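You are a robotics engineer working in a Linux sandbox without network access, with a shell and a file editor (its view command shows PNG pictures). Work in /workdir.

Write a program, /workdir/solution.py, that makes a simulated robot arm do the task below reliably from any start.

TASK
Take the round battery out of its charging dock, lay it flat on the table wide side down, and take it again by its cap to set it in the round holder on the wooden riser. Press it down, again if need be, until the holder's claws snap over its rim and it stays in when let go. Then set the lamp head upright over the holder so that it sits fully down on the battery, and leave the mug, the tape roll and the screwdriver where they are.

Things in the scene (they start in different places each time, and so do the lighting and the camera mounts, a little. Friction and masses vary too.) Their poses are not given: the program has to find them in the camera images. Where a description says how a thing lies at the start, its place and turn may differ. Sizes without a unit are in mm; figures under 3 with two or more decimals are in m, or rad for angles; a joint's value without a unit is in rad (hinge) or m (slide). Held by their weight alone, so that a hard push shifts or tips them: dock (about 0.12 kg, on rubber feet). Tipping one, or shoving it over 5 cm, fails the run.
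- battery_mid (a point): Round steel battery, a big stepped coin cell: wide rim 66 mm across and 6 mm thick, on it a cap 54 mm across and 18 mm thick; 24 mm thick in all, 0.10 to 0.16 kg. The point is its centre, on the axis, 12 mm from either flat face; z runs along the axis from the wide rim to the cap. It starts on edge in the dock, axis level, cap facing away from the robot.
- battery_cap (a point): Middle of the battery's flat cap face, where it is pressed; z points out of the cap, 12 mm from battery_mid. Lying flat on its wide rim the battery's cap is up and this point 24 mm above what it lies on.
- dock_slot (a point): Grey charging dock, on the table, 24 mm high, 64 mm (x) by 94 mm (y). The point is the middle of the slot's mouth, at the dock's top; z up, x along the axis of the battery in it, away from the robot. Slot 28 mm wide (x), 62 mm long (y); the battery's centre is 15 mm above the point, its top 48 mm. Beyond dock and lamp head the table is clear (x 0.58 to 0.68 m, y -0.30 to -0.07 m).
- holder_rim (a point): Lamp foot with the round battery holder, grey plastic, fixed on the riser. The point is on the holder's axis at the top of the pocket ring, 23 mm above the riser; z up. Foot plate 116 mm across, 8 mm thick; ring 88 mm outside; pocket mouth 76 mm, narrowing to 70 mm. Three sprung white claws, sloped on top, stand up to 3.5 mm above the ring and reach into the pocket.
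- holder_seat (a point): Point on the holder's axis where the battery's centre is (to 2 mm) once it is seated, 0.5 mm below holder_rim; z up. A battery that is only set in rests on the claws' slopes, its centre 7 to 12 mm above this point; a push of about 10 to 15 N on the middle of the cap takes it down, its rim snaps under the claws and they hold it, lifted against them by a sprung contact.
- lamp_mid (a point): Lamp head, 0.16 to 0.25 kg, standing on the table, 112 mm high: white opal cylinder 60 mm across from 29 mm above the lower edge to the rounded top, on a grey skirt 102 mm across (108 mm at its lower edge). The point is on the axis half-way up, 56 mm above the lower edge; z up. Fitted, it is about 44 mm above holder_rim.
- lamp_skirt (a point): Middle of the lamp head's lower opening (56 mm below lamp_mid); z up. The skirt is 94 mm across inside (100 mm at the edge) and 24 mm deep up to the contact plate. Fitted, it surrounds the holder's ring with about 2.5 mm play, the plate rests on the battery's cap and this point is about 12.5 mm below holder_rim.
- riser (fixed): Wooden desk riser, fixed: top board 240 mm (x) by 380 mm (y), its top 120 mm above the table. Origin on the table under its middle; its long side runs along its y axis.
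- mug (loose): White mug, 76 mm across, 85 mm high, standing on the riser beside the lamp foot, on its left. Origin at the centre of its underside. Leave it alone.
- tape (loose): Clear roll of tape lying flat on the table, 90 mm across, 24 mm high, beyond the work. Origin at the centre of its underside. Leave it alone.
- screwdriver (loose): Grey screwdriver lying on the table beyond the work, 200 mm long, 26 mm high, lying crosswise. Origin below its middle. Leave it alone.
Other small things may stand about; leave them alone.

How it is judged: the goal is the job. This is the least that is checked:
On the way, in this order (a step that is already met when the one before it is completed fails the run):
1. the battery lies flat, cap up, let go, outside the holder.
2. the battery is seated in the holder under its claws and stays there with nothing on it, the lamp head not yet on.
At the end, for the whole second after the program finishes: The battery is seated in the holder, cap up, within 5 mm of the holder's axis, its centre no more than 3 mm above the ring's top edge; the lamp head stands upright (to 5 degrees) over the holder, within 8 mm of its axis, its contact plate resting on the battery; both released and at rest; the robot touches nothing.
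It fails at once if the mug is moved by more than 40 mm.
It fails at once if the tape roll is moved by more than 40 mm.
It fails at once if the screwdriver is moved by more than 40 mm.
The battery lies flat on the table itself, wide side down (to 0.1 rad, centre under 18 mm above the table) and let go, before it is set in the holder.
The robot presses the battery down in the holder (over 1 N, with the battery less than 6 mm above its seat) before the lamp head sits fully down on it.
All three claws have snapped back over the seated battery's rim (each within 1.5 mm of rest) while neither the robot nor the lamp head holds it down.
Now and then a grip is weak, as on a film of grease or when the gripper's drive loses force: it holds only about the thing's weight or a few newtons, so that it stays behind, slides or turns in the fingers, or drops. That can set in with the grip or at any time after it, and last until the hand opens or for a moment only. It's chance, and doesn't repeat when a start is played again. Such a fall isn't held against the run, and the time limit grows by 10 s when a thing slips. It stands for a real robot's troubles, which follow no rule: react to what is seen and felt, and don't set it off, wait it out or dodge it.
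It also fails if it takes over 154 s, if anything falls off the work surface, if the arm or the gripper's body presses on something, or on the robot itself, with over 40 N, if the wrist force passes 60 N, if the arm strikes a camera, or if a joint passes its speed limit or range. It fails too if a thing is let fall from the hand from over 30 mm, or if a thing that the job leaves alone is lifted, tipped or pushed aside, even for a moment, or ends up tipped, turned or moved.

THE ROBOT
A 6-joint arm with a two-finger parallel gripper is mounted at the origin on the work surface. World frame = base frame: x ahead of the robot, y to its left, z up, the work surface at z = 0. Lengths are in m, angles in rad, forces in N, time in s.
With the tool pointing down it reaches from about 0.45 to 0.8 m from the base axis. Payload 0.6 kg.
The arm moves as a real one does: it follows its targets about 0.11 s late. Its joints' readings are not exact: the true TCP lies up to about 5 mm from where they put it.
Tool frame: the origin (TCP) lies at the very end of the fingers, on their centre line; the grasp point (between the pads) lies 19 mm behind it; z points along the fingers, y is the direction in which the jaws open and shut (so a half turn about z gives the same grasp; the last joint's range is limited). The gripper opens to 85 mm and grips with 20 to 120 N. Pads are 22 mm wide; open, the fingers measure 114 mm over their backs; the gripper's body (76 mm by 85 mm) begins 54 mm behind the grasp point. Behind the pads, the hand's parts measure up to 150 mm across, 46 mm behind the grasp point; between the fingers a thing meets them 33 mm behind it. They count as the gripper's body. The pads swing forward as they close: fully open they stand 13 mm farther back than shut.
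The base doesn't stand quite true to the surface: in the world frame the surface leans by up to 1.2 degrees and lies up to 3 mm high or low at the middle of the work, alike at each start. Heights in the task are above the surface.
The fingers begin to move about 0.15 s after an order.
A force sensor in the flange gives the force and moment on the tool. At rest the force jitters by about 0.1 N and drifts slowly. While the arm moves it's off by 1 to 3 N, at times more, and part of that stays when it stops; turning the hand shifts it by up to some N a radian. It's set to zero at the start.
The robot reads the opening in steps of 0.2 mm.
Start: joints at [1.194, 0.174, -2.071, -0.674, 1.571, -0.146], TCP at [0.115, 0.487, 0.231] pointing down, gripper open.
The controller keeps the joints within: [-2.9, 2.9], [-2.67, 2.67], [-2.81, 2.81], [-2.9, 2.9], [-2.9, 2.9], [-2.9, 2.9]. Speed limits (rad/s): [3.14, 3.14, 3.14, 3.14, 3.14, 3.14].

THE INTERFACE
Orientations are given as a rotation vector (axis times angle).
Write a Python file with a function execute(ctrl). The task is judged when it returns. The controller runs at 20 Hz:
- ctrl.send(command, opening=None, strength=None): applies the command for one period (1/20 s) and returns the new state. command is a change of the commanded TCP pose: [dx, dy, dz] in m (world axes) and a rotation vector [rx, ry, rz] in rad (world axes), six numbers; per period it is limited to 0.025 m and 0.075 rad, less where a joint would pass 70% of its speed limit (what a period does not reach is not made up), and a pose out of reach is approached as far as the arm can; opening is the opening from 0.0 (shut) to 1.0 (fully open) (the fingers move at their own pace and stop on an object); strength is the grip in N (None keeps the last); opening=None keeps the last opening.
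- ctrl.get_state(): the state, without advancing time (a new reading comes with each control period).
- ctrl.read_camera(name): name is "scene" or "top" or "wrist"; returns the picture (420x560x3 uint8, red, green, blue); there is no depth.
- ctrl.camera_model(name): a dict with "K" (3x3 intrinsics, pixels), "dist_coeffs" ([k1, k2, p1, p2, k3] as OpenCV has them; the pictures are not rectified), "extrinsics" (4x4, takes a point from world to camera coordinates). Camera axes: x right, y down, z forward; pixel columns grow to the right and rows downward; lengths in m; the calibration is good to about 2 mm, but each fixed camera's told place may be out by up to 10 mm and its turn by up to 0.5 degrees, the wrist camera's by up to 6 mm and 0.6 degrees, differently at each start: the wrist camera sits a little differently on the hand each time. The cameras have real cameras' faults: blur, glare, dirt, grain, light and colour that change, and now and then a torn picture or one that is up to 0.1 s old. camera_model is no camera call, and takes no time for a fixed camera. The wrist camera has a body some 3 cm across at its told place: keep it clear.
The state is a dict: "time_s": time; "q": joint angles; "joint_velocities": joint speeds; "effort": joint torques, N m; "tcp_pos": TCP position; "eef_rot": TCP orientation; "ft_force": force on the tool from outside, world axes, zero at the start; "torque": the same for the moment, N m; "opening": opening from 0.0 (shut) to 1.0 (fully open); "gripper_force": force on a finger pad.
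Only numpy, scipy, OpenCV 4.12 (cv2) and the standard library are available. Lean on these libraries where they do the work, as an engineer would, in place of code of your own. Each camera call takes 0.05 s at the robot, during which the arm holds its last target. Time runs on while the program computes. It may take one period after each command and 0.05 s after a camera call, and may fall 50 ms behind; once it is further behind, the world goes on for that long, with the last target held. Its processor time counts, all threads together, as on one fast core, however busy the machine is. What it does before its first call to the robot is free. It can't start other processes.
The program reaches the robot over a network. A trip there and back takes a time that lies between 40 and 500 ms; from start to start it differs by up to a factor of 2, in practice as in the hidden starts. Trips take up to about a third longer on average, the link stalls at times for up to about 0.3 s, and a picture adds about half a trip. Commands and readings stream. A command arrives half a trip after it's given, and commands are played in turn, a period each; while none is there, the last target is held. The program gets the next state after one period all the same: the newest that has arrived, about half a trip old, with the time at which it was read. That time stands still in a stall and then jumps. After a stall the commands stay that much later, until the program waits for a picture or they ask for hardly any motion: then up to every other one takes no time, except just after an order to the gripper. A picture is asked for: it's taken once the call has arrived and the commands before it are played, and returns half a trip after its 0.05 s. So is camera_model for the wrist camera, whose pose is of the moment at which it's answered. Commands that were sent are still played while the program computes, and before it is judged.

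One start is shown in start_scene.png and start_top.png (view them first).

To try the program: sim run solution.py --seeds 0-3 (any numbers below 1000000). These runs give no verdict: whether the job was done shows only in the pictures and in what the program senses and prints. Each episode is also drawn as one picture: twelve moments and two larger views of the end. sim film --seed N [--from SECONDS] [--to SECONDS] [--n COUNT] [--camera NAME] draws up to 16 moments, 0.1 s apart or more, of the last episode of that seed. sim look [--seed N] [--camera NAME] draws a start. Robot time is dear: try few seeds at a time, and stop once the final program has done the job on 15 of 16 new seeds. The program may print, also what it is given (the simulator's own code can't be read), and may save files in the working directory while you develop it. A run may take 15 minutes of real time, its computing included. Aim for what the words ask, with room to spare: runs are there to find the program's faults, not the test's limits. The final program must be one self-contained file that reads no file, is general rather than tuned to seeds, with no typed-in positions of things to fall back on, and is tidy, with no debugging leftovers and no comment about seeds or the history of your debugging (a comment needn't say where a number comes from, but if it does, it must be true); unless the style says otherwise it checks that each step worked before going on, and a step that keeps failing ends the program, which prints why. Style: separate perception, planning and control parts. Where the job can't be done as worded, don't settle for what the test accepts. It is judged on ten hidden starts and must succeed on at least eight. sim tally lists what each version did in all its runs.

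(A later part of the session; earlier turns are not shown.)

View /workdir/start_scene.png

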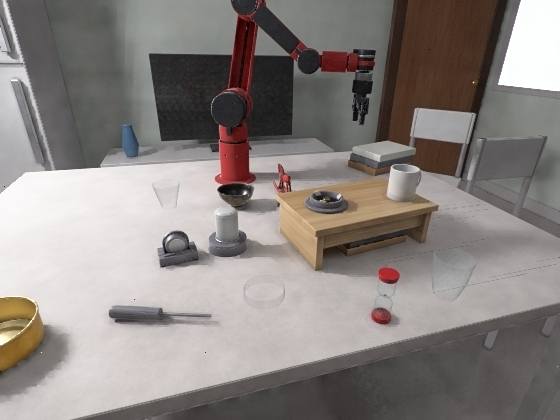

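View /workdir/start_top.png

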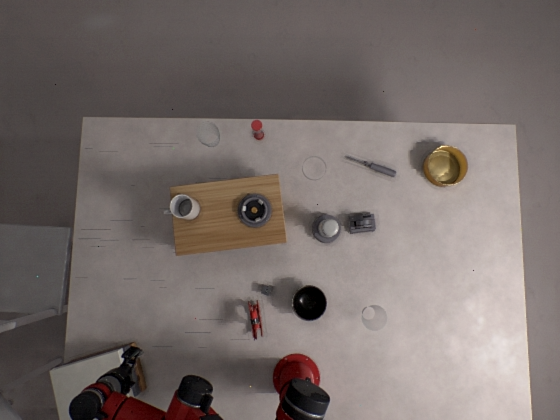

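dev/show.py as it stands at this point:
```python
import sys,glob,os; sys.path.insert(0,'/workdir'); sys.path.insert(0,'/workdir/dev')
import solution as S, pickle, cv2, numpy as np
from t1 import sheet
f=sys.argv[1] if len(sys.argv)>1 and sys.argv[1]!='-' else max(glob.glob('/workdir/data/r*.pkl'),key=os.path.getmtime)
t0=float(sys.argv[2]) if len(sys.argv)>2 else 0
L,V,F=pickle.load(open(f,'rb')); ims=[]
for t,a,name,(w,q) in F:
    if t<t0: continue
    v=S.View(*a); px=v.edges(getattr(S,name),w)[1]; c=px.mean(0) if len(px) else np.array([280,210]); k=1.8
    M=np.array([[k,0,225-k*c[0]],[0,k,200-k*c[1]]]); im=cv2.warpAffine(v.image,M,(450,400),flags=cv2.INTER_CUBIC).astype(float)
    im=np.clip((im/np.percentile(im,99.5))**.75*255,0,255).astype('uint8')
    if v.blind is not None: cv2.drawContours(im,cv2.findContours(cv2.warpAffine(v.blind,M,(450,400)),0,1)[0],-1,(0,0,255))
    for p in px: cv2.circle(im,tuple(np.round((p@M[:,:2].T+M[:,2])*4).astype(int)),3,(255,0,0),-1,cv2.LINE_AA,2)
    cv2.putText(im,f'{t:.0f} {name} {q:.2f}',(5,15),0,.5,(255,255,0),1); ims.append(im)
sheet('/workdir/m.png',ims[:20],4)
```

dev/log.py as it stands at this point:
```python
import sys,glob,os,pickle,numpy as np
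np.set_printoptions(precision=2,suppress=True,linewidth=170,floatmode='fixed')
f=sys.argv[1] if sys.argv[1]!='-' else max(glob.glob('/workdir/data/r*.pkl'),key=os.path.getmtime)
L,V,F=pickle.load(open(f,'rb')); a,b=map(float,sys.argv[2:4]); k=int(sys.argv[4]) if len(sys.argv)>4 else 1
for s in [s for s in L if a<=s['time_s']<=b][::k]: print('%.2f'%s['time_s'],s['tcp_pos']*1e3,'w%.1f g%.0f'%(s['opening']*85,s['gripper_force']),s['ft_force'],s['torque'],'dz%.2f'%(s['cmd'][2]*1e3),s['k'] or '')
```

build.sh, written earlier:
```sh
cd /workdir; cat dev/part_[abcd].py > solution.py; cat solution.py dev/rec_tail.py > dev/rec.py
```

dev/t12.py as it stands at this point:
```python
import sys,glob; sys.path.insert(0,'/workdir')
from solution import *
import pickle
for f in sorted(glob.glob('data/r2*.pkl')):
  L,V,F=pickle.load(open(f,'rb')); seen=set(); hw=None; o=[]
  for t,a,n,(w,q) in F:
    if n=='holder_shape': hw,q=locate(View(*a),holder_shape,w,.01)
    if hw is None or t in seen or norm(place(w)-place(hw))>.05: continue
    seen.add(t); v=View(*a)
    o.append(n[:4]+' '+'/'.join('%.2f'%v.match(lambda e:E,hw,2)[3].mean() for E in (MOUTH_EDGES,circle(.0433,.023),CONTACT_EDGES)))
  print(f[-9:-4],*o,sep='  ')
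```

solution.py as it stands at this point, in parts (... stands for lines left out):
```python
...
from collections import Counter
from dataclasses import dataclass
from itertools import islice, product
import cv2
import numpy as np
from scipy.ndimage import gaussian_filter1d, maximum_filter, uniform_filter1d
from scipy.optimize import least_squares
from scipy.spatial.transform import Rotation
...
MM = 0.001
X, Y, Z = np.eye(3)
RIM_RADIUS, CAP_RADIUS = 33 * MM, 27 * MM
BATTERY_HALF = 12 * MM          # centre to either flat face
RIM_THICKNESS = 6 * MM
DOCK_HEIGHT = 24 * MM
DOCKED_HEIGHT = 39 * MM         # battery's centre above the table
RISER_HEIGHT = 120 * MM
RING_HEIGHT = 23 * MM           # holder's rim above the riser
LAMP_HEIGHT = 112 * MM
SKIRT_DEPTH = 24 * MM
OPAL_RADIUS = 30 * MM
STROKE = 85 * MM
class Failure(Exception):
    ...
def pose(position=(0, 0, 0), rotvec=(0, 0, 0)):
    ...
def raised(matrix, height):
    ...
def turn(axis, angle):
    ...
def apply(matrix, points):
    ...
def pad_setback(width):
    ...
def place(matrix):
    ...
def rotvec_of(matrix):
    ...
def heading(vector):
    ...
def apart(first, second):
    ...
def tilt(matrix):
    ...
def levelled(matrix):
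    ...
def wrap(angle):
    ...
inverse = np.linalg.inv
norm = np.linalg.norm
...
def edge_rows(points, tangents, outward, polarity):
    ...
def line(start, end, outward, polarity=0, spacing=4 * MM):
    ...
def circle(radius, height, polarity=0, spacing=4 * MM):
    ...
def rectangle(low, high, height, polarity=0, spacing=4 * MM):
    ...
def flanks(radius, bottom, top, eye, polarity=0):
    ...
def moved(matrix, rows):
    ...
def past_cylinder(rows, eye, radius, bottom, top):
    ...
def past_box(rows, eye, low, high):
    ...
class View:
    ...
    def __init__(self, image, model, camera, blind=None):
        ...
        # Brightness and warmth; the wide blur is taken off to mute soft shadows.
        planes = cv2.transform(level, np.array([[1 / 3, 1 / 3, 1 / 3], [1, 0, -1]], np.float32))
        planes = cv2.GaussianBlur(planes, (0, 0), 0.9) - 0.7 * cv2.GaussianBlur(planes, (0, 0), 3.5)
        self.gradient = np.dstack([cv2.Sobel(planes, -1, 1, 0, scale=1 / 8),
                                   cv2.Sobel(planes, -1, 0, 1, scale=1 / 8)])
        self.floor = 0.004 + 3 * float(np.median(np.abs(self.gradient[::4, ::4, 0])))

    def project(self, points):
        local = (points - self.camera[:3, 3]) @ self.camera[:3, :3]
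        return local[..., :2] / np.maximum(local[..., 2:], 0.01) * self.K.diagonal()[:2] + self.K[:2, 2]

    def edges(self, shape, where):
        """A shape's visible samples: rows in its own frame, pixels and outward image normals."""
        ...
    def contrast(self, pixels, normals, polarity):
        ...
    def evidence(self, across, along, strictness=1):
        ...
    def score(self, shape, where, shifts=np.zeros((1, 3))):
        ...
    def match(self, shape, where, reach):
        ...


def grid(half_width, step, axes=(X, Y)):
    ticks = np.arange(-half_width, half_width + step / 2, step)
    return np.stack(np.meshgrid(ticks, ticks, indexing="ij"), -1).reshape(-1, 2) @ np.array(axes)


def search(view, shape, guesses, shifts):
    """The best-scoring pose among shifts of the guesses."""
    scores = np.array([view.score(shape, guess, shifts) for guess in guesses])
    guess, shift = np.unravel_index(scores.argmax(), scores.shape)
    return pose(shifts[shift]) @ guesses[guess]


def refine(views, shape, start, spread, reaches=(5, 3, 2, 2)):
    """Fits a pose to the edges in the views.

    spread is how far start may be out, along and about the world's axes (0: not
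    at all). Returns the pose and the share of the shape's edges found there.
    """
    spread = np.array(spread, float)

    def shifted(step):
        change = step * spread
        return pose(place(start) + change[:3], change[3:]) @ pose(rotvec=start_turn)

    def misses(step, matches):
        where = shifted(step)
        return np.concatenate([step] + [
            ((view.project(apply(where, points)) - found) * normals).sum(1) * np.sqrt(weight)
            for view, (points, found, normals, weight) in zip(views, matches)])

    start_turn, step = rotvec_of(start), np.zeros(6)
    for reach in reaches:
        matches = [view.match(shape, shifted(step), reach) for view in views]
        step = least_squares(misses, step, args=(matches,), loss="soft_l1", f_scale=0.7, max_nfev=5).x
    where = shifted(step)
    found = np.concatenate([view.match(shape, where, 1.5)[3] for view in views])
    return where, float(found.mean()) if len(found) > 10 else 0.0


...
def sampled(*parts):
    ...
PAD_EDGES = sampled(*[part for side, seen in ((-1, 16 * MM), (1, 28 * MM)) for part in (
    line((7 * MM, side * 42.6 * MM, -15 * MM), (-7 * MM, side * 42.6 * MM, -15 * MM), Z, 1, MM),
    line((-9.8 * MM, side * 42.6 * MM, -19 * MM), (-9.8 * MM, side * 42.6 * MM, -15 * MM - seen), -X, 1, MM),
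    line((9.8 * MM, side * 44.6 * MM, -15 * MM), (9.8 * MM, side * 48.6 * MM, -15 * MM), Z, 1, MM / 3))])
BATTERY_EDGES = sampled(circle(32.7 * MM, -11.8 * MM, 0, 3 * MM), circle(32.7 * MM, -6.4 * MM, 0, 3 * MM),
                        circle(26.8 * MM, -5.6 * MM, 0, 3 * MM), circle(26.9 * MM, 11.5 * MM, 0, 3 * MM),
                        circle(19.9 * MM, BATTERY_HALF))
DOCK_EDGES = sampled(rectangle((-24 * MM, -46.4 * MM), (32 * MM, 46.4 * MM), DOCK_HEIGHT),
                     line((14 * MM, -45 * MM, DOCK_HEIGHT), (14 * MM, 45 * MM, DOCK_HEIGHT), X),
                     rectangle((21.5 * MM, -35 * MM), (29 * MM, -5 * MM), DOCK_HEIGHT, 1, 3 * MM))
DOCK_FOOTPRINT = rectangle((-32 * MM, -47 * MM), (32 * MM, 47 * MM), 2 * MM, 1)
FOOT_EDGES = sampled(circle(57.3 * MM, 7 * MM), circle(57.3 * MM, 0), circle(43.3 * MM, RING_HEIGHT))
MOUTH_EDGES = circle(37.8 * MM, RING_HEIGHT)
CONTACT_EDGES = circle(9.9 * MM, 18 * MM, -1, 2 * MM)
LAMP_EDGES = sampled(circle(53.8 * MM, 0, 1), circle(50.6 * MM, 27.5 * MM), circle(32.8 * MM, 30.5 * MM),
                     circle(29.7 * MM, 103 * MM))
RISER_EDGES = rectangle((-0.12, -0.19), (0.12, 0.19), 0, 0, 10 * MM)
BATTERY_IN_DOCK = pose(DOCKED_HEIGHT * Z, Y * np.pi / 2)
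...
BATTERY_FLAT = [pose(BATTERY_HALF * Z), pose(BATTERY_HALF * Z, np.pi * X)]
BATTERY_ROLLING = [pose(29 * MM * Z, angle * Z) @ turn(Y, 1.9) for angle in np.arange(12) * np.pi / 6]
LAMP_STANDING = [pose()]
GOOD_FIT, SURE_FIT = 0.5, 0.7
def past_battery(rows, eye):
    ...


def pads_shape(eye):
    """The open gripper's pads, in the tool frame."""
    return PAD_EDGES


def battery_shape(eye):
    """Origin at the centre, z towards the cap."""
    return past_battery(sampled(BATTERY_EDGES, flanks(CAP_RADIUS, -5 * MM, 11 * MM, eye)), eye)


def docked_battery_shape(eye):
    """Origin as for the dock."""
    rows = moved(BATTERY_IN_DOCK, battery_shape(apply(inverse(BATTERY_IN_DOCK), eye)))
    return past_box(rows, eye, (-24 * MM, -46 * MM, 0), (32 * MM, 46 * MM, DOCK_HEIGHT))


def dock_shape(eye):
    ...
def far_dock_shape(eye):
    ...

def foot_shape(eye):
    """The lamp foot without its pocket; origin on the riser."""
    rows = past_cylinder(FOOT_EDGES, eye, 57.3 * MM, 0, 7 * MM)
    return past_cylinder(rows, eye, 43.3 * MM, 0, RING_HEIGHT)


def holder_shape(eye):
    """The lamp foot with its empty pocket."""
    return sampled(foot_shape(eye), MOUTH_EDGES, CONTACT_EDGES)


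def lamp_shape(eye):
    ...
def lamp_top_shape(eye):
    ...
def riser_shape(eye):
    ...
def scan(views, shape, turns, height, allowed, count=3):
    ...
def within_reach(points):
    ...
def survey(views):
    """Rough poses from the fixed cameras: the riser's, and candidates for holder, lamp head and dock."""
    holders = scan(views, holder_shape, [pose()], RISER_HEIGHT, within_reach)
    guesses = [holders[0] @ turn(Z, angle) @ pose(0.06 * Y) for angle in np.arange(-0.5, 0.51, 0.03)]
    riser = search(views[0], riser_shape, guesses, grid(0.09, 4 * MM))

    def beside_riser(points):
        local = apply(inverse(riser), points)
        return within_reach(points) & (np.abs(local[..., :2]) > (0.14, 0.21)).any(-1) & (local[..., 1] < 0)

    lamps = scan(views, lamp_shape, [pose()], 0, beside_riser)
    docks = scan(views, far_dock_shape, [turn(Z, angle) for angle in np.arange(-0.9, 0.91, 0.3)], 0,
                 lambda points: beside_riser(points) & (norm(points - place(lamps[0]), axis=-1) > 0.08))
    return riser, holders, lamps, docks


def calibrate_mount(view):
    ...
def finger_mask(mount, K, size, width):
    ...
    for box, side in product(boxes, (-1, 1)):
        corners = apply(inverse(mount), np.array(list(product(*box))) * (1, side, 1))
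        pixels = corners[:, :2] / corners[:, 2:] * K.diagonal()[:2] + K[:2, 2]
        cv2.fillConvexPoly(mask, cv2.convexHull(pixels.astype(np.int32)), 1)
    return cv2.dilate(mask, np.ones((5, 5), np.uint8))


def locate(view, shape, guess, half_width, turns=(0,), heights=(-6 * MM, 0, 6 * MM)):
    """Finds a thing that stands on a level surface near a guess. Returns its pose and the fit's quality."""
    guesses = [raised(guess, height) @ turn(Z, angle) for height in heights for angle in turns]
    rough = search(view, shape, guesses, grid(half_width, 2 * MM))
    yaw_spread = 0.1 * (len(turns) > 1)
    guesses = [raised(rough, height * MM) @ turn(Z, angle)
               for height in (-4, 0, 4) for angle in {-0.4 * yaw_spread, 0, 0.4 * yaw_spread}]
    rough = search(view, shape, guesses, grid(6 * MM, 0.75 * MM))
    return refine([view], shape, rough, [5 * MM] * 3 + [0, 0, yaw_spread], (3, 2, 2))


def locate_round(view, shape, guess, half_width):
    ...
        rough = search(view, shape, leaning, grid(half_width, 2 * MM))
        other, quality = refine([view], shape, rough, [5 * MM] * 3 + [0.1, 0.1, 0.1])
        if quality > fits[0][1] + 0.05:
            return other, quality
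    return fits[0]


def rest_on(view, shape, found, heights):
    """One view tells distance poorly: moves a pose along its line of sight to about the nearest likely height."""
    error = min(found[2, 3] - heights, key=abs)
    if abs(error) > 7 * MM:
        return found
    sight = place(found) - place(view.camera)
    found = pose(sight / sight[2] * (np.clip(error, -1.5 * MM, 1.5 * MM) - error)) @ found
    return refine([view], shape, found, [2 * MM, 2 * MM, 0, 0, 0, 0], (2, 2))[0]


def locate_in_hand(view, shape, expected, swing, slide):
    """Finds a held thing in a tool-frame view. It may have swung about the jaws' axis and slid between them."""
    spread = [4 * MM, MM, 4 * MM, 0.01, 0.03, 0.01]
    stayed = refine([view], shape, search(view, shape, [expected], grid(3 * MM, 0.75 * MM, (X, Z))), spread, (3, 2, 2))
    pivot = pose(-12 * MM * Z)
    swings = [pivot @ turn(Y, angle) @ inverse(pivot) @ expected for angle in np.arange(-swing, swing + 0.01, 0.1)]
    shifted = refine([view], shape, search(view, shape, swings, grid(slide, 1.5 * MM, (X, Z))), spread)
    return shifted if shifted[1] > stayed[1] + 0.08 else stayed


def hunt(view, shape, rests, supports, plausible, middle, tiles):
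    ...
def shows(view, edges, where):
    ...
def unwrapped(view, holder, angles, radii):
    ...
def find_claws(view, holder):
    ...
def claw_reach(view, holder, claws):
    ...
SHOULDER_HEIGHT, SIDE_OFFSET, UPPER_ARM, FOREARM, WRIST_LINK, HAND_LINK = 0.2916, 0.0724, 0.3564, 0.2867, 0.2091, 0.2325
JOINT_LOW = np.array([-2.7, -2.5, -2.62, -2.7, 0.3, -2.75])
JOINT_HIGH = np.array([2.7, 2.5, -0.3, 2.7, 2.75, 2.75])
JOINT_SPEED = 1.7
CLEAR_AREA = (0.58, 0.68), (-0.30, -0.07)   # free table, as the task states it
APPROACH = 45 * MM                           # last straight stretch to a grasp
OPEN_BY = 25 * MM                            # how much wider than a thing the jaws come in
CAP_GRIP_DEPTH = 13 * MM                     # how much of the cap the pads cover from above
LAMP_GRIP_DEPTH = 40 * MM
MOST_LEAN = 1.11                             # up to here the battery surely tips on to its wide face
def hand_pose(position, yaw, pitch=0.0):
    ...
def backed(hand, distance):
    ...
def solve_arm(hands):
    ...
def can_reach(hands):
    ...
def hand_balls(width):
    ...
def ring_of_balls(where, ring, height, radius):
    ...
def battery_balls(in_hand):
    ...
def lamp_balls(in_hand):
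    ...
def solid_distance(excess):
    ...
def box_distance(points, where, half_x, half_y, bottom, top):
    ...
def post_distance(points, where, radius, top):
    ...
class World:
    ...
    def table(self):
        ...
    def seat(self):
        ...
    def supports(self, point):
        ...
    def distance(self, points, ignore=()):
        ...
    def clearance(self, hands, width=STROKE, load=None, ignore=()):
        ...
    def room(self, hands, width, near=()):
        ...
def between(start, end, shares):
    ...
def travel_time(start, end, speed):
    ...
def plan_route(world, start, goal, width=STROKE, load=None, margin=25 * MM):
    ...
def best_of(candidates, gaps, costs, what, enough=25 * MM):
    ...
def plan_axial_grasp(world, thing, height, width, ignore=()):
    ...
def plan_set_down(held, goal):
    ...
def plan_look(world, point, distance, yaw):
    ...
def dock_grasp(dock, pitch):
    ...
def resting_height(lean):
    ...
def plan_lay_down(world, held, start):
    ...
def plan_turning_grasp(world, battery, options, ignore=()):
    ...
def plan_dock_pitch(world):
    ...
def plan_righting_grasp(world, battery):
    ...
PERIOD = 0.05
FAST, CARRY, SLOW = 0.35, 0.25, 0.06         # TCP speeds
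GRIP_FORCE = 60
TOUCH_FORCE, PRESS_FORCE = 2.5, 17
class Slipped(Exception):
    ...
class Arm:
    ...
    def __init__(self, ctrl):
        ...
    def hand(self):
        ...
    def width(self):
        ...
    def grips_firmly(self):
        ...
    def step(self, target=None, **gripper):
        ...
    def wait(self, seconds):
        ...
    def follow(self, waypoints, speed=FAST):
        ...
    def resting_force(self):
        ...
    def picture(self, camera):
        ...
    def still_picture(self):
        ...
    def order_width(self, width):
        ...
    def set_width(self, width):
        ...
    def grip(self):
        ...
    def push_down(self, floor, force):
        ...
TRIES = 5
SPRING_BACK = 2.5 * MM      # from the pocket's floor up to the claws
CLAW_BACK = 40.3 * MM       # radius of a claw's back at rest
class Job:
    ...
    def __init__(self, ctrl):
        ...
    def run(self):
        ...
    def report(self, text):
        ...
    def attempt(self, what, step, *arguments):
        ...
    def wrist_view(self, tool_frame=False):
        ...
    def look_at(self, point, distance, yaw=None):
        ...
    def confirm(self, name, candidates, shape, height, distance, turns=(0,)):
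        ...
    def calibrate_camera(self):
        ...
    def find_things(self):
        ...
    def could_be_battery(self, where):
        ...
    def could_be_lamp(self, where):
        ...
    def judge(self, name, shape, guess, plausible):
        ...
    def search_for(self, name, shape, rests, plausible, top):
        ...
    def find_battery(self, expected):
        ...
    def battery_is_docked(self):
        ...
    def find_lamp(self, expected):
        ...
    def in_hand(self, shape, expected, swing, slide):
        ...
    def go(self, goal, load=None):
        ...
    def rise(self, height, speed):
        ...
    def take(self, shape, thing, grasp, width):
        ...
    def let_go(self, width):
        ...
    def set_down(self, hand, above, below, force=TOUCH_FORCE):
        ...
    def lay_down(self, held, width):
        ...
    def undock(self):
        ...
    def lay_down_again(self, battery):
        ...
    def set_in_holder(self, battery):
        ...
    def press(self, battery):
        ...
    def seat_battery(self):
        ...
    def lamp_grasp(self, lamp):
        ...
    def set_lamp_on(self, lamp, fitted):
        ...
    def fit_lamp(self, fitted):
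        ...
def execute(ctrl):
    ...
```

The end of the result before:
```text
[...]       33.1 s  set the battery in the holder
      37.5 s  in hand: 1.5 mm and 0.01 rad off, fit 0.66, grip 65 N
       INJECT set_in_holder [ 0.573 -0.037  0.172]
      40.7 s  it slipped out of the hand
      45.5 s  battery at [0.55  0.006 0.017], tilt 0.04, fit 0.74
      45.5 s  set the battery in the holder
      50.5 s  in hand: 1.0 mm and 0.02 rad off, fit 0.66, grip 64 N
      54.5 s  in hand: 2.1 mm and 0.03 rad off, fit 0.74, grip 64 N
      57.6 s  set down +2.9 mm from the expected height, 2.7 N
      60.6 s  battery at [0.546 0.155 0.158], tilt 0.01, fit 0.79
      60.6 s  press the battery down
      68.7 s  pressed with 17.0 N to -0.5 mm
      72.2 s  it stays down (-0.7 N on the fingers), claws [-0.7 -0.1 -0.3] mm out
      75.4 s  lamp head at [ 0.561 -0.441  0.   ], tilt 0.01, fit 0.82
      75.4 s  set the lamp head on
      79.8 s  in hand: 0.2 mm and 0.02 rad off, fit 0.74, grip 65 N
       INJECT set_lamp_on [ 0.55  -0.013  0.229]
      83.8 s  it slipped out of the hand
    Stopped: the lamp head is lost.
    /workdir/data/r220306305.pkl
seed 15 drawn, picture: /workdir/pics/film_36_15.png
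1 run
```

```bash
cd /workdir; sim film --seed 15 --from 83 --to 85.4 --n 9;  sim film --seed 10 --from 38 --to 57 --n 12; python3 dev/show.py data/r220327841.pkl 56; python3 dev/log.py data/r220327841.pkl 59 71 6
```

View /workdir/pics/part_5_15.png

View /workdir/pics/part_6_10.png

View /workdir/m.png

```text
picture: /workdir/pics/part_5_15.png
picture: /workdir/pics/part_6_10.png
59.02 [ 605.48 -110.35   41.43] w79.1 g0 [2.23 1.40 0.31] [-0.04  0.05  0.01] dz-3.00 
59.28 [ 605.71 -110.43   32.91] w79.1 g0 [ 2.22  1.46 -0.08] [-0.04  0.06  0.01] dz0.00 {'opening': 0.0, 'strength': 60}
59.59 [ 605.31 -110.32   14.42] w79.1 g0 [2.58 1.11 0.19] [-0.05  0.05  0.01] dz0.00 
59.92 [ 605.74 -110.43   11.68] w68.7 g0 [ 2.12  0.88 -0.39] [-0.03  0.04  0.03] dz0.00 
60.20 [ 606.65 -110.82   12.66] w51.1 g64 [1.45 0.98 3.28] [0.02 0.18 0.03] dz0.00 
60.49 [ 606.62 -110.81   12.66] w51.1 g64 [2.81 1.05 3.23] [-0.08 -0.12 -0.00] dz1.92 
60.81 [ 606.43 -110.75   12.64] w51.1 g65 [3.56 0.88 4.99] [-0.08 -0.19  0.01] dz0.00 
61.12 [ 603.82 -109.98   16.19] w53.2 g9 [ 1.63  1.50 -1.04] [-0.01  0.06  0.01] dz0.00 
62.04 [ 605.50 -110.40   19.53] w50.0 g62 [ 1.93  1.11 -1.14] [-0.03  0.07  0.01] dz3.36 
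62.31 [ 605.52 -110.38   19.67] w50.0 g62 [ 1.90  1.14 -1.45] [-0.03  0.05  0.01] dz0.11 
62.62 [ 606.55 -110.68   35.22] w50.0 g62 [ 2.39  1.90 -1.17] [-0.03  0.05  0.02] dz8.48 
62.95 [ 604.84 -110.19   40.07] w50.0 g62 [ 2.36  1.48 -2.26] [-0.02  0.06  0.02] dz12.36 
63.24 [ 604.23 -109.99   75.72] w50.0 g62 [ 1.82  1.61 -1.46] [-0.04  0.04 -0.01] dz2.84 
63.55 [ 604.84 -108.93  151.26] w50.0 g62 [ 2.09 -0.22 -0.42] [-0.11  0.05  0.00] dz0.40 
63.83 [602.05 -66.33 181.65] w50.0 g62 [ 2.73  0.15 -1.30] [-0.05  0.05  0.01] dz0.40 
64.15 [594.26  12.70 183.20] w50.0 g62 [2.68 1.92 0.14] [-0.03  0.05  0.03] dz0.18 
64.45 [587.22  86.93 185.10] w50.0 g62 [ 1.85  2.49 -1.90] [-0.03  0.06  0.01] dz0.00 
64.75 [584.47 130.01 187.51] w50.0 g62 [ 1.41  2.04 -1.66] [0.04 0.03 0.02] dz0.00 
65.71 [585.12 131.56 187.46] w50.0 g62 [ 1.10  1.35 -1.09] [-0.05  0.03  0.03] dz-0.28 
66.02 [585.27 131.59 187.56] w50.0 g62 [ 0.97  1.28 -1.27] [-0.03  0.04  0.01] dz-0.28 
66.32 [584.81 132.26 185.73] w50.0 g62 [ 1.77  1.18 -0.77] [-0.08  0.11  0.01] dz-0.27 
66.63 [584.44 132.30 185.45] w50.0 g62 [ 1.84  1.34 -0.92] [-0.09  0.21  0.04] dz-1.00 
66.94 [583.48 132.15 183.41] w50.0 g62 [ 1.54  1.23 -1.42] [-0.12  0.29  0.05] dz-2.00 
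67.23 [583.86 132.01 179.05] w50.0 g62 [ 1.82  1.02 -0.31] [-0.12  0.27  0.02] dz0.00 
67.53 [583.63 131.41 165.52] w50.0 g62 [2.40 0.47 0.10] [-0.21  0.06  0.00] dz0.00 
67.83 [583.45 131.55 165.37] w50.0 g62 [2.38 0.50 0.55] [-0.17  0.05 -0.03] dz0.00 
68.13 [583.31 131.56 165.26] w50.0 g62 [2.35 0.93 0.87] [-0.16  0.01 -0.02] dz-0.30 
68.38 [583.24 131.55 165.08] w50.0 g62 [2.62 0.90 1.00] [-0.18 -0.03 -0.04] dz-0.08 
68.72 [583.25 131.59 163.73] w50.0 g63 [2.55 1.05 0.87] [-0.14 -0.09  0.00] dz-0.29 
69.03 [583.18 131.92 162.50] w50.0 g63 [3.21 1.75 1.46] [-0.11 -0.16  0.01] dz-0.15 
69.33 [583.15 132.00 161.23] w50.0 g63 [2.85 1.85 1.84] [-0.00 -0.19  0.01] dz-0.12 
69.63 [583.17 132.00 160.05] w50.0 g63 [3.46 1.93 2.40] [ 0.09 -0.20  0.03] dz-0.18 
69.92 [583.14 131.95 158.79] w50.0 g63 [3.30 2.12 2.85] [ 0.12 -0.21  0.04] dz-0.25 
70.23 [583.05 131.89 157.35] w50.0 g63 [3.65 1.82 2.76] [ 0.13 -0.21  0.08] dz-0.25 
70.51 [583.03 131.89 156.15] w50.0 g63 [3.73 2.92 2.02] [ 0.10 -0.19  0.05] dz0.00 
70.83 [583.30 132.02 155.43] w50.0 g63 [2.75 3.01 4.78] [ 0.12 -0.21  0.08] dz0.00
```

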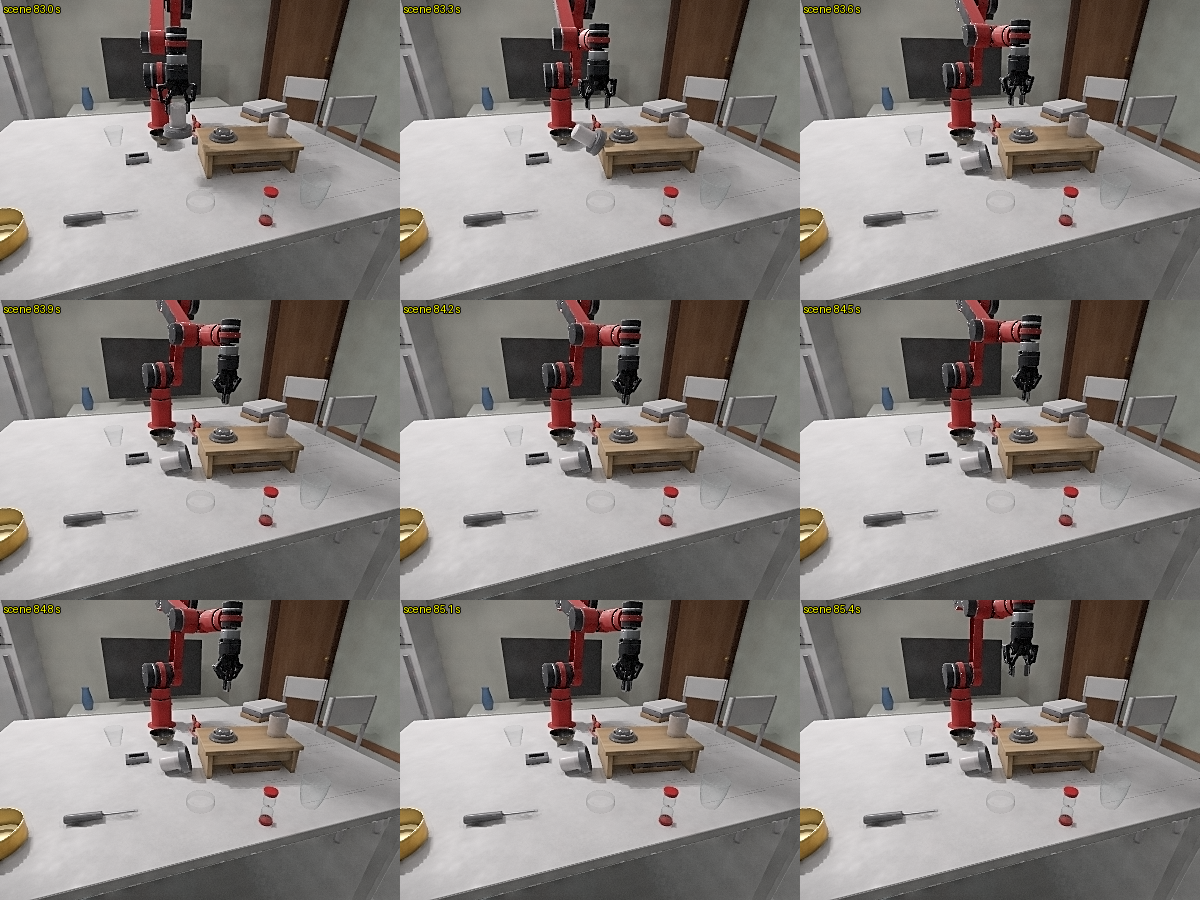

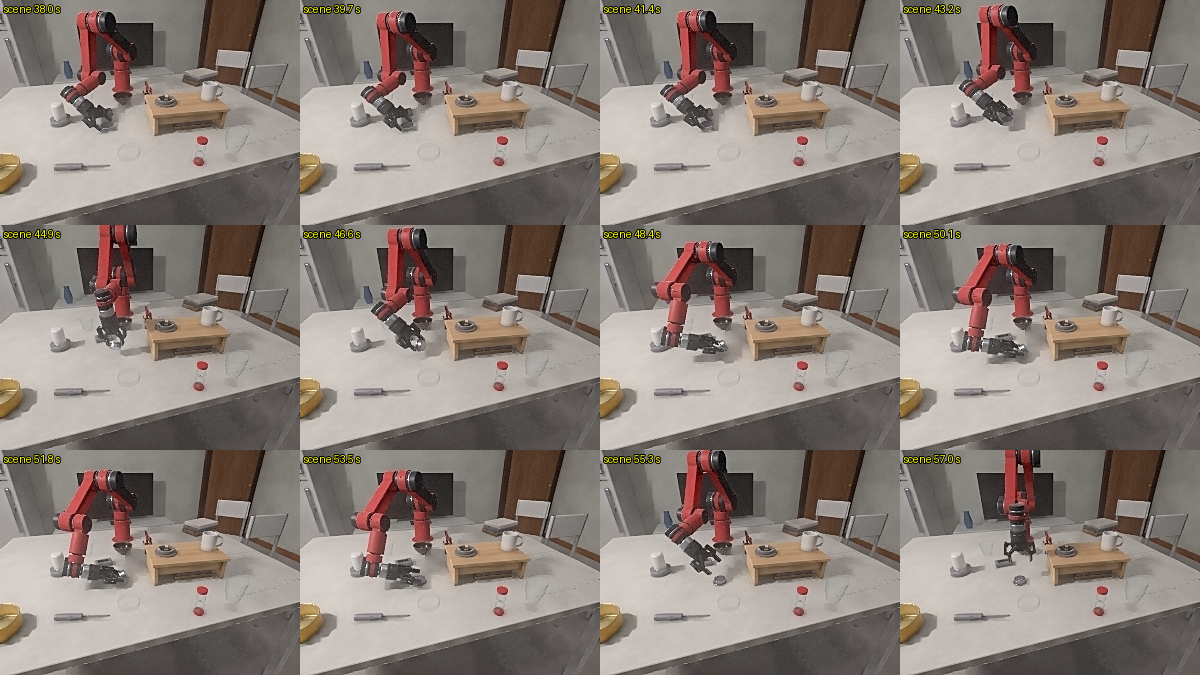

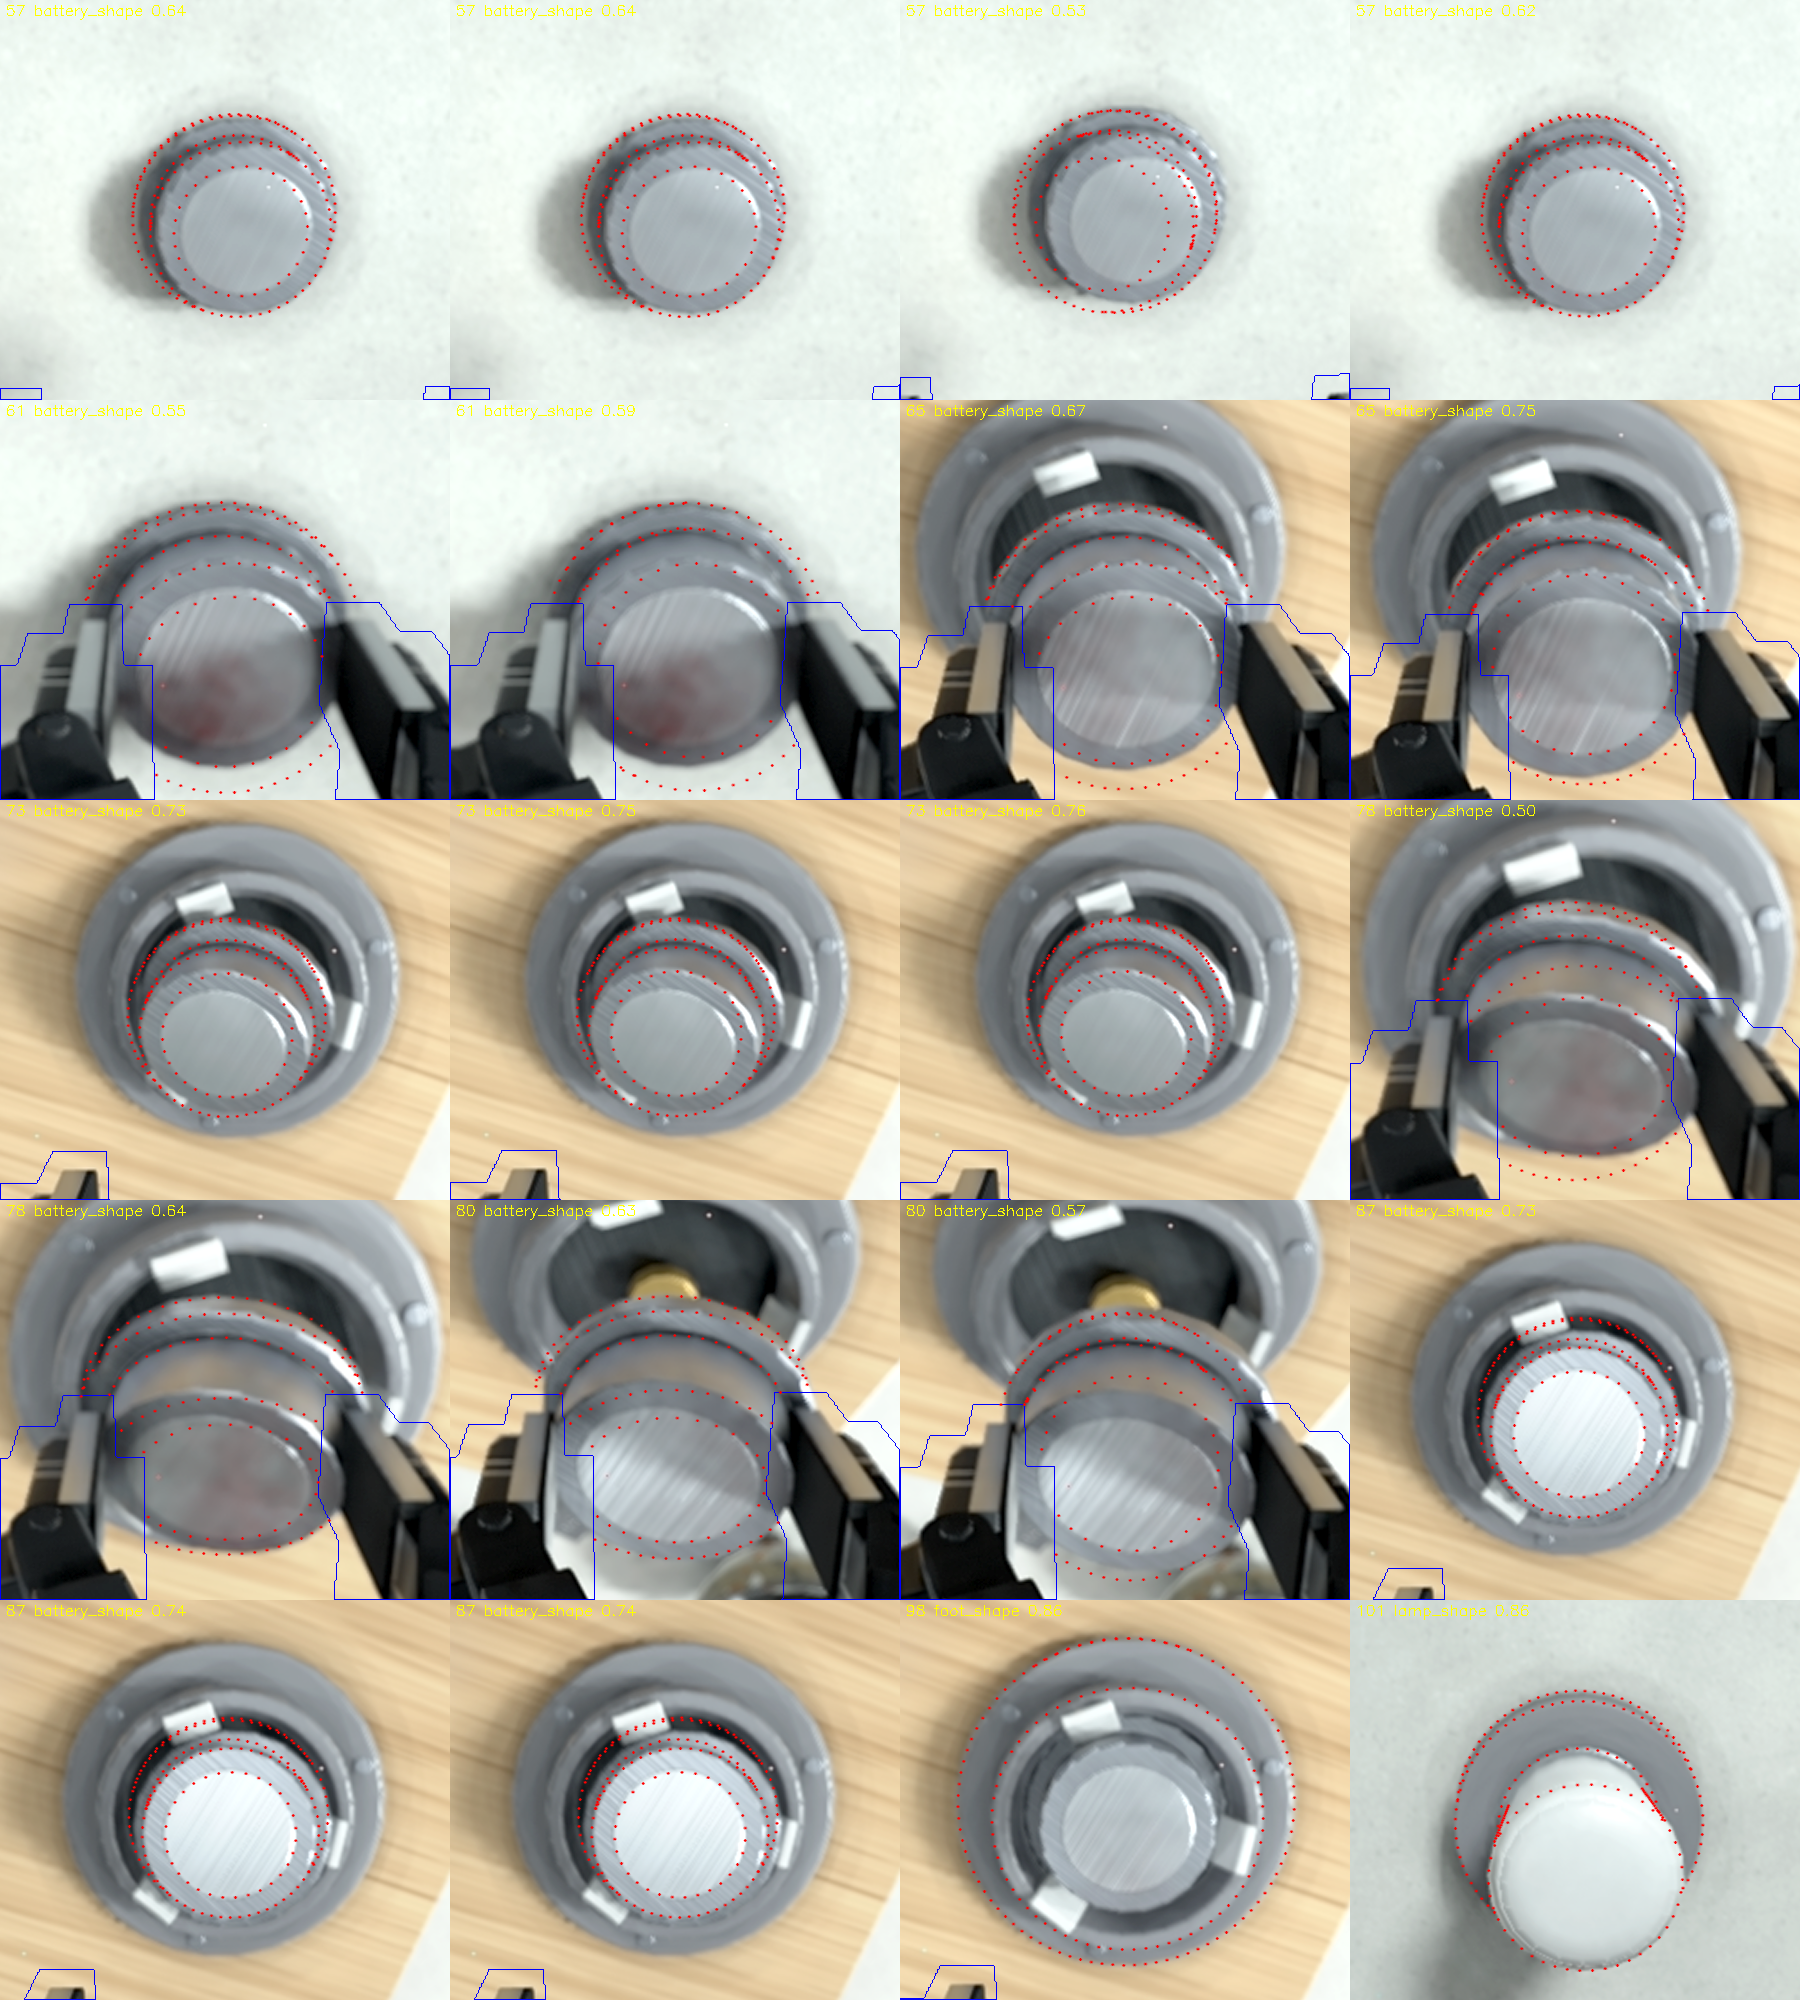

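```bash
cd /workdir; cp solution.py dev/old.py; python3 - <<'E'
def rep(a,b):
    global s
    assert s.count(a)==1,(s.count(a),a)
    s=s.replace(a,b)
s=open('dev/part_a.py').read()
i=s.index('def search(');j=s.index('def refine(')
s=s[:i]+'''def ranked(view, shape, guesses, shifts):
    """Each guess at its best shift, the best-scoring first."""
    scores = np.array([view.score(shape, guess, shifts) for guess in guesses])
    return [pose(shifts[scores[i].argmax()]) @ guesses[i] for i in np.argsort(-scores.max(1))]


def search(view, shape, guesses, shifts):
    return ranked(view, shape, guesses, shifts)[0]


'''+s[j:]
s+='''

def best_fit(view, shape, guesses, shifts, spread, starts=4):
    """Refines the best few of the shifted guesses; returns the pose that then scores best, and its quality."""
    fits = [refine([view], shape, start, spread, (3, 2, 2)) for start in ranked(view, shape, guesses, shifts)[:starts]]
    return max(fits, key=lambda fit: fit[1] + view.score(shape, fit[0])[0])
'''
rep('''    def project(self''','''    def reduced(self, factor):
        """The same view with fewer pixels, in which rough guesses still meet their edges."""
        size = tuple(self.size // factor)
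        K = np.array([[1, 0, (1 - factor) / 2], [0, 1, (1 - factor) / 2], [0, 0, factor]]) @ self.K / factor
        return View(cv2.resize(self.image, size, interpolation=cv2.INTER_AREA), {"K": K, "dist_coeffs": np.zeros(5)},
                    self.camera, cv2.resize(self.blind, size, interpolation=cv2.INTER_NEAREST))

    def project(self''')
open('dev/part_a.py','w').write(s)
s=open('dev/part_b.py').read()
i=s.index('def locate(');j=s.index('def rest_on(')
s=s[:i]+'''def along_sight(view, where, rise):
    """A pose moved along the camera's line of sight, so that it is higher by rise."""
    sight = place(where) - place(view.camera)
    return pose(sight / sight[2] * rise) @ where


def locate(view, shape, guess, half_width, turns=(0,)):
    """Finds a thing that stands on a level surface near a guess. Returns its pose and the fit's quality."""
    guesses = [raised(guess, height * MM) @ turn(Z, angle) for height in (-5, 0, 5) for angle in turns]
    rough = search(view, shape, guesses, grid(half_width, 1.6 * MM))
    yaw_spread = 0.1 * (len(turns) > 1)
    guesses = [along_sight(view, rough, guess[2, 3] + height * MM - rough[2, 3]) @ turn(Z, angle)
               for height in range(-9, 10, 3) for angle in {-0.4 * yaw_spread, 0, 0.4 * yaw_spread}]
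    return best_fit(view, shape, guesses, grid(7 * MM, 0.7 * MM), [5 * MM] * 3 + [0, 0, yaw_spread])


def locate_round(view, shape, guess, half_width):
    """Finds a round thing near a guess, and how it leans."""
    spread = [5 * MM] * 3 + [0.05] * 3
    level, _ = locate(view, shape, guess, half_width)
    level, level_quality = refine([view], shape, level, spread, (2, 2))
    middle = along_sight(view, levelled(level), guess[2, 3] - level[2, 3])
    leaning = [along_sight(view, middle, height * MM) @ pose(rotvec=lean) @ inverse(levelled(guess)) @ guess
               for lean in grid(0.3, 0.1) for height in (-5, 0, 5)]
    other, quality = best_fit(view, shape, leaning, grid(7 * MM, MM), spread)
    return (other, quality) if quality > level_quality + 0.04 else (level, level_quality)


'''+s[j:]
rep('''    sight = place(found) - place(view.camera)
    found = pose(sight / sight[2] * (np.clip(error, -1.5 * MM, 1.5 * MM) - error)) @ found
''','''    found = along_sight(view, found, np.clip(error, -1.5 * MM, 1.5 * MM) - error)
''')
i=s.index('    spread = [4 * MM, MM');j=s.index('def hunt')
s=s[:i]+'''    spread, pivot = [4 * MM, MM, 4 * MM, 0.01, 0.03, 0.01], pose(-12 * MM * Z)
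    stayed = best_fit(view, shape, [pose(depth * MM * Z) @ expected for depth in (-2, 0, 2)],
                      grid(3 * MM, 0.6 * MM), spread, 2)
    guesses = [pose(depth * Z) @ pivot @ turn(Y, angle) @ inverse(pivot) @ expected
               for angle in np.arange(-swing, swing + 0.01, 0.1) for depth in np.arange(-4 * MM, slide + MM, 4 * MM)]
    shifted = best_fit(view, shape, guesses, np.outer(np.arange(-12, 12, 0.5), MM * X), spread, 5)
    return shifted if shifted[1] > stayed[1] + 0.06 else stayed


'''+s[j:]
open('dev/part_b.py','w').write(s)
E
sh dev/build.sh; cat > dev/t14.py <<'E'
import sys,glob; sys.path.insert(0,'/workdir')
import solution as N, old as O
from solution import *
import pickle,time
np.set_printoptions(precision=1,suppress=True,linewidth=190,floatmode='fixed')
rng=np.random.default_rng(0); T=np.zeros(2)
for f in sorted(glob.glob('data/r2*.pkl'))[2:]:
  L,V,F=pickle.load(open(f,'rb')); seen=set()
  for t,a,n,(w,q) in F:
    if n=='holder_shape': hw,q=locate(View(*a),holder_shape,w,.01)
    if t in seen or n!='battery_shape' or t<28: continue
    seen.add(t); v=View(*a); o=[]
    hand=a[2][2,3]<0
    if hand:
        if w[2,2]>-.9: continue
        e=pose((0,0,-.0047),X*np.pi); tag='hand'
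    elif a[2][2,3]>.26 and w[2,3]<.1 or a[2][2,3]>.42 or q<.55 or w[2,2]<.9: continue
    elif apart(w,hw)<.012: e=raised(hw,.0335); tag='hold'
    else: e=pose((*w[:2,3],.0135 if w[2,3]<.1 else .136)); tag='tabl'
    g=e if hand else pose(np.r_[rng.normal(0,.003,2),0])@e
    for k,M in enumerate((O,N)):
        t0=time.process_time()
        r=M.locate_in_hand(v,battery_shape,e,1.2,.012) if hand else M.locate_round(v,battery_shape,g,.014)
        T[k]+=time.process_time()-t0
        o+=[(place(r[0])-place(e))*1e3,'%.2f q%.2f |'%(norm(r[0][:2,2]),r[1])]
    print(f[-9:-4],round(t),tag,*o)
print(T)
E
OMP_NUM_THREADS=1 python3 dev/t14.py | sort -k3,3 -s
```

```text
[ 2.1 11.2]
95364 36 hand [-2.2  0.4  4.0] 0.03 q0.74 | [-2.2  0.4  4.0] 0.03 q0.73 |
95364 40 hand [-2.1  0.5  3.7] 0.02 q0.83 | [-2.1  0.5  3.7] 0.02 q0.83 |
00644 39 hand [-0.6  0.3  0.4] 0.01 q0.69 | [-1.7  0.8  4.1] 0.01 q0.77 |
00644 43 hand [-0.4 -0.2 -0.3] 0.01 q0.70 | [-1.6  0.2  3.4] 0.03 q0.76 |
10394 40 hand [-0.2  0.0  0.8] 0.02 q0.74 | [-1.1  0.7  3.9] 0.01 q0.77 |
10394 43 hand [ 0.3 -0.2 -0.5] 0.01 q0.72 | [-0.8  0.3  3.1] 0.03 q0.78 |
53664 38 hand [-0.8  0.3 -0.1] 0.01 q0.65 | [-2.0  0.8  4.0] 0.01 q0.69 |
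53664 43 hand [-1.1 -0.2 -0.1] 0.01 q0.68 | [-2.1  0.3  3.5] 0.02 q0.79 |
18887 41 hand [-0.4  0.3  0.9] 0.01 q0.69 | [-0.5  0.4  1.1] 0.00 q0.68 |
53497 39 hand [ 0.4 -0.1  0.4] 0.05 q0.69 | [ 0.4 -0.2  0.3] 0.04 q0.68 |
53497 44 hand [0.3 0.4 0.2] 0.02 q0.79 | [0.3 0.4 0.2] 0.02 q0.80 |
04022 50 hand [-1.6  0.2  2.6] 0.00 q0.62 | [-2.2  0.5  3.3] 0.01 q0.69 |
04022 54 hand [-1.3  0.0 -0.5] 0.02 q0.69 | [-2.4  0.4  3.0] 0.01 q0.78 |
19790 37 hand [-1.1  0.6  0.1] 0.01 q0.71 | [-1.2  0.8  0.5] 0.02 q0.71 |
67804 41 hand [-0.8  0.2  1.4] 0.02 q0.69 | [-1.0  0.5  1.7] 0.01 q0.72 |
67804 51 hand [0.1 0.0 0.3] 0.03 q0.68 | [-0.4  0.3  1.0] 0.02 q0.71 |
67804 56 hand [12.5  0.2  7.2] 0.05 q0.40 | [12.2  0.5 13.6] 0.13 q0.46 |
67804 66 hand [ 0.3 -0.0 -2.0] 0.19 q0.72 | [ 0.4 -0.1 -2.1] 0.19 q0.73 |
67804 78 hand [-0.2 -0.5  0.8] 0.03 q0.69 | [-0.2 -0.5  0.8] 0.03 q0.68 |
67804 81 hand [-0.2 -0.2  0.7] 0.05 q0.77 | [-0.2 -0.2  0.8] 0.04 q0.76 |
06305 37 hand [-1.2  0.6  0.2] 0.01 q0.70 | [-1.4  0.7  0.6] 0.01 q0.71 |
06305 50 hand [ 0.5 -0.2  0.9] 0.01 q0.68 | [ 0.4 -0.2  1.0] 0.01 q0.69 |
06305 54 hand [0.8 0.0 0.5] 0.01 q0.64 | [-1.3  0.1  2.7] 0.03 q0.75 |
27841 61 hand [ 1.9 -0.3 -2.1] 0.01 q0.52 | [-1.3  0.5 10.4] 0.01 q0.69 |
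27841 65 hand [ 1.3 -0.7  0.3] 0.02 q0.68 | [-1.1  0.4  9.9] 0.01 q0.83 |
27841 78 hand [ 2.1 -0.3  1.2] 0.39 q0.62 | [ 2.7 -0.1 -1.3] 0.38 q0.64 |
27841 80 hand [ 1.5  0.4 -2.7] 0.02 q0.56 | [ 0.7  0.7 -0.1] 0.01 q0.56 |
95364 46 hold [-2.1 -1.4 -2.5] 0.04 q0.76 | [-1.4 -1.2 -1.0] 0.08 q0.83 |
95364 58 hold [ -1.5  -0.7 -11.7] 0.02 q0.78 | [ -1.5  -0.7 -11.7] 0.02 q0.78 |
00644 49 hold [-0.8 -0.5  1.9] 0.02 q0.72 | [ 0.2 -0.6  1.3] 0.09 q0.79 |
00644 62 hold [ 1.5 -0.4 -7.3] 0.02 q0.71 | [ 1.5 -0.4 -7.3] 0.03 q0.71 |
10394 50 hold [-0.4 -0.3  0.1] 0.02 q0.79 | [-0.4 -0.2  0.2] 0.03 q0.81 |
10394 62 hold [ -1.3  -0.4 -11.5] 0.03 q0.77 | [ -1.2  -0.4 -11.4] 0.03 q0.76 |
10394 76 hold [ 1.0  1.3 -3.0] 0.14 q0.71 | [ -2.3  -0.4 -11.8] 0.03 q0.76 |
53664 49 hold [-1.6 -1.0  1.8] 0.02 q0.77 | [-1.6 -1.0  2.1] 0.02 q0.77 |
53664 61 hold [1.1 4.4 7.3] 0.02 q0.65 | [ -1.1  -0.6 -11.1] 0.03 q0.74 |
53497 52 hold [-0.1 -0.4  0.4] 0.01 q0.84 | [-0.1 -0.4  0.4] 0.01 q0.84 |
04022 60 hold [-0.5 -1.2  0.9] 0.06 q0.78 | [-0.5 -1.2  0.9] 0.07 q0.78 |
67804 90 hold [-0.3  2.2  0.7] 0.03 q0.72 | [-0.5  0.4 -2.3] 0.25 q0.78 |
06305 60 hold [ 0.1 -0.3  2.1] 0.03 q0.81 | [ 0.2 -0.3  2.1] 0.03 q0.81 |
27841 73 hold [-5.7  3.9 -0.1] 0.04 q0.77 | [-5.7  3.9 -0.0] 0.04 q0.78 |
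27841 87 hold [ 1.7 -0.1  0.7] 0.03 q0.75 | [-1.6 -1.2 -6.0] 0.13 q0.82 |
95364 32 tabl [-0.5  0.1 -0.1] 0.01 q0.80 | [-0.5  0.1 -0.1] 0.01 q0.80 |
00644 34 tabl [-0.5  0.1  1.9] 0.03 q0.73 | [-0.5  0.1  1.8] 0.03 q0.73 |
10394 35 tabl [-0.5 -0.0  1.4] 0.01 q0.72 | [-0.5 -0.0  1.1] 0.00 q0.73 |
53664 34 tabl [-0.3  0.0  0.4] 0.02 q0.72 | [-0.3  0.0  0.5] 0.02 q0.72 |
18887 37 tabl [-0.0 -0.2  0.8] 0.02 q0.80 | [-0.0 -0.2  0.8] 0.02 q0.80 |
53497 34 tabl [ 0.9 -0.0 -1.0] 0.03 q0.79 | [ 0.9 -0.1 -1.0] 0.03 q0.80 |
04022 45 tabl [ 0.2 -0.0 -0.0] 0.04 q0.71 | [ 0.1 -0.0 -0.1] 0.04 q0.72 |
19790 33 tabl [-0.1 -0.0 -0.8] 0.03 q0.70 | [ 0.1  0.1 -0.5] 0.03 q0.72 |
67804 37 tabl [-0.0  0.0 -0.6] 0.01 q0.84 | [-0.0  0.0 -0.6] 0.01 q0.84 |
67804 46 tabl [ 0.0  0.0 -1.2] 0.02 q0.84 | [-0.0  0.0 -1.3] 0.02 q0.84 |
67804 61 tabl [0.3 0.1 5.0] 0.06 q0.72 | [-0.9 -0.5  1.7] 0.14 q0.83 |
67804 73 tabl [-0.5 -0.2  4.6] 0.06 q0.77 | [-1.7 -0.9  1.7] 0.13 q0.78 |
06305 32 tabl [ 0.0  0.0 -0.6] 0.03 q0.71 | [ 0.0  0.0 -0.6] 0.03 q0.71 |
27841 57 tabl [-1.0 -2.0 -0.3] 0.02 q0.77 | [-1.0 -2.0 -0.2] 0.02 q0.77 |
```

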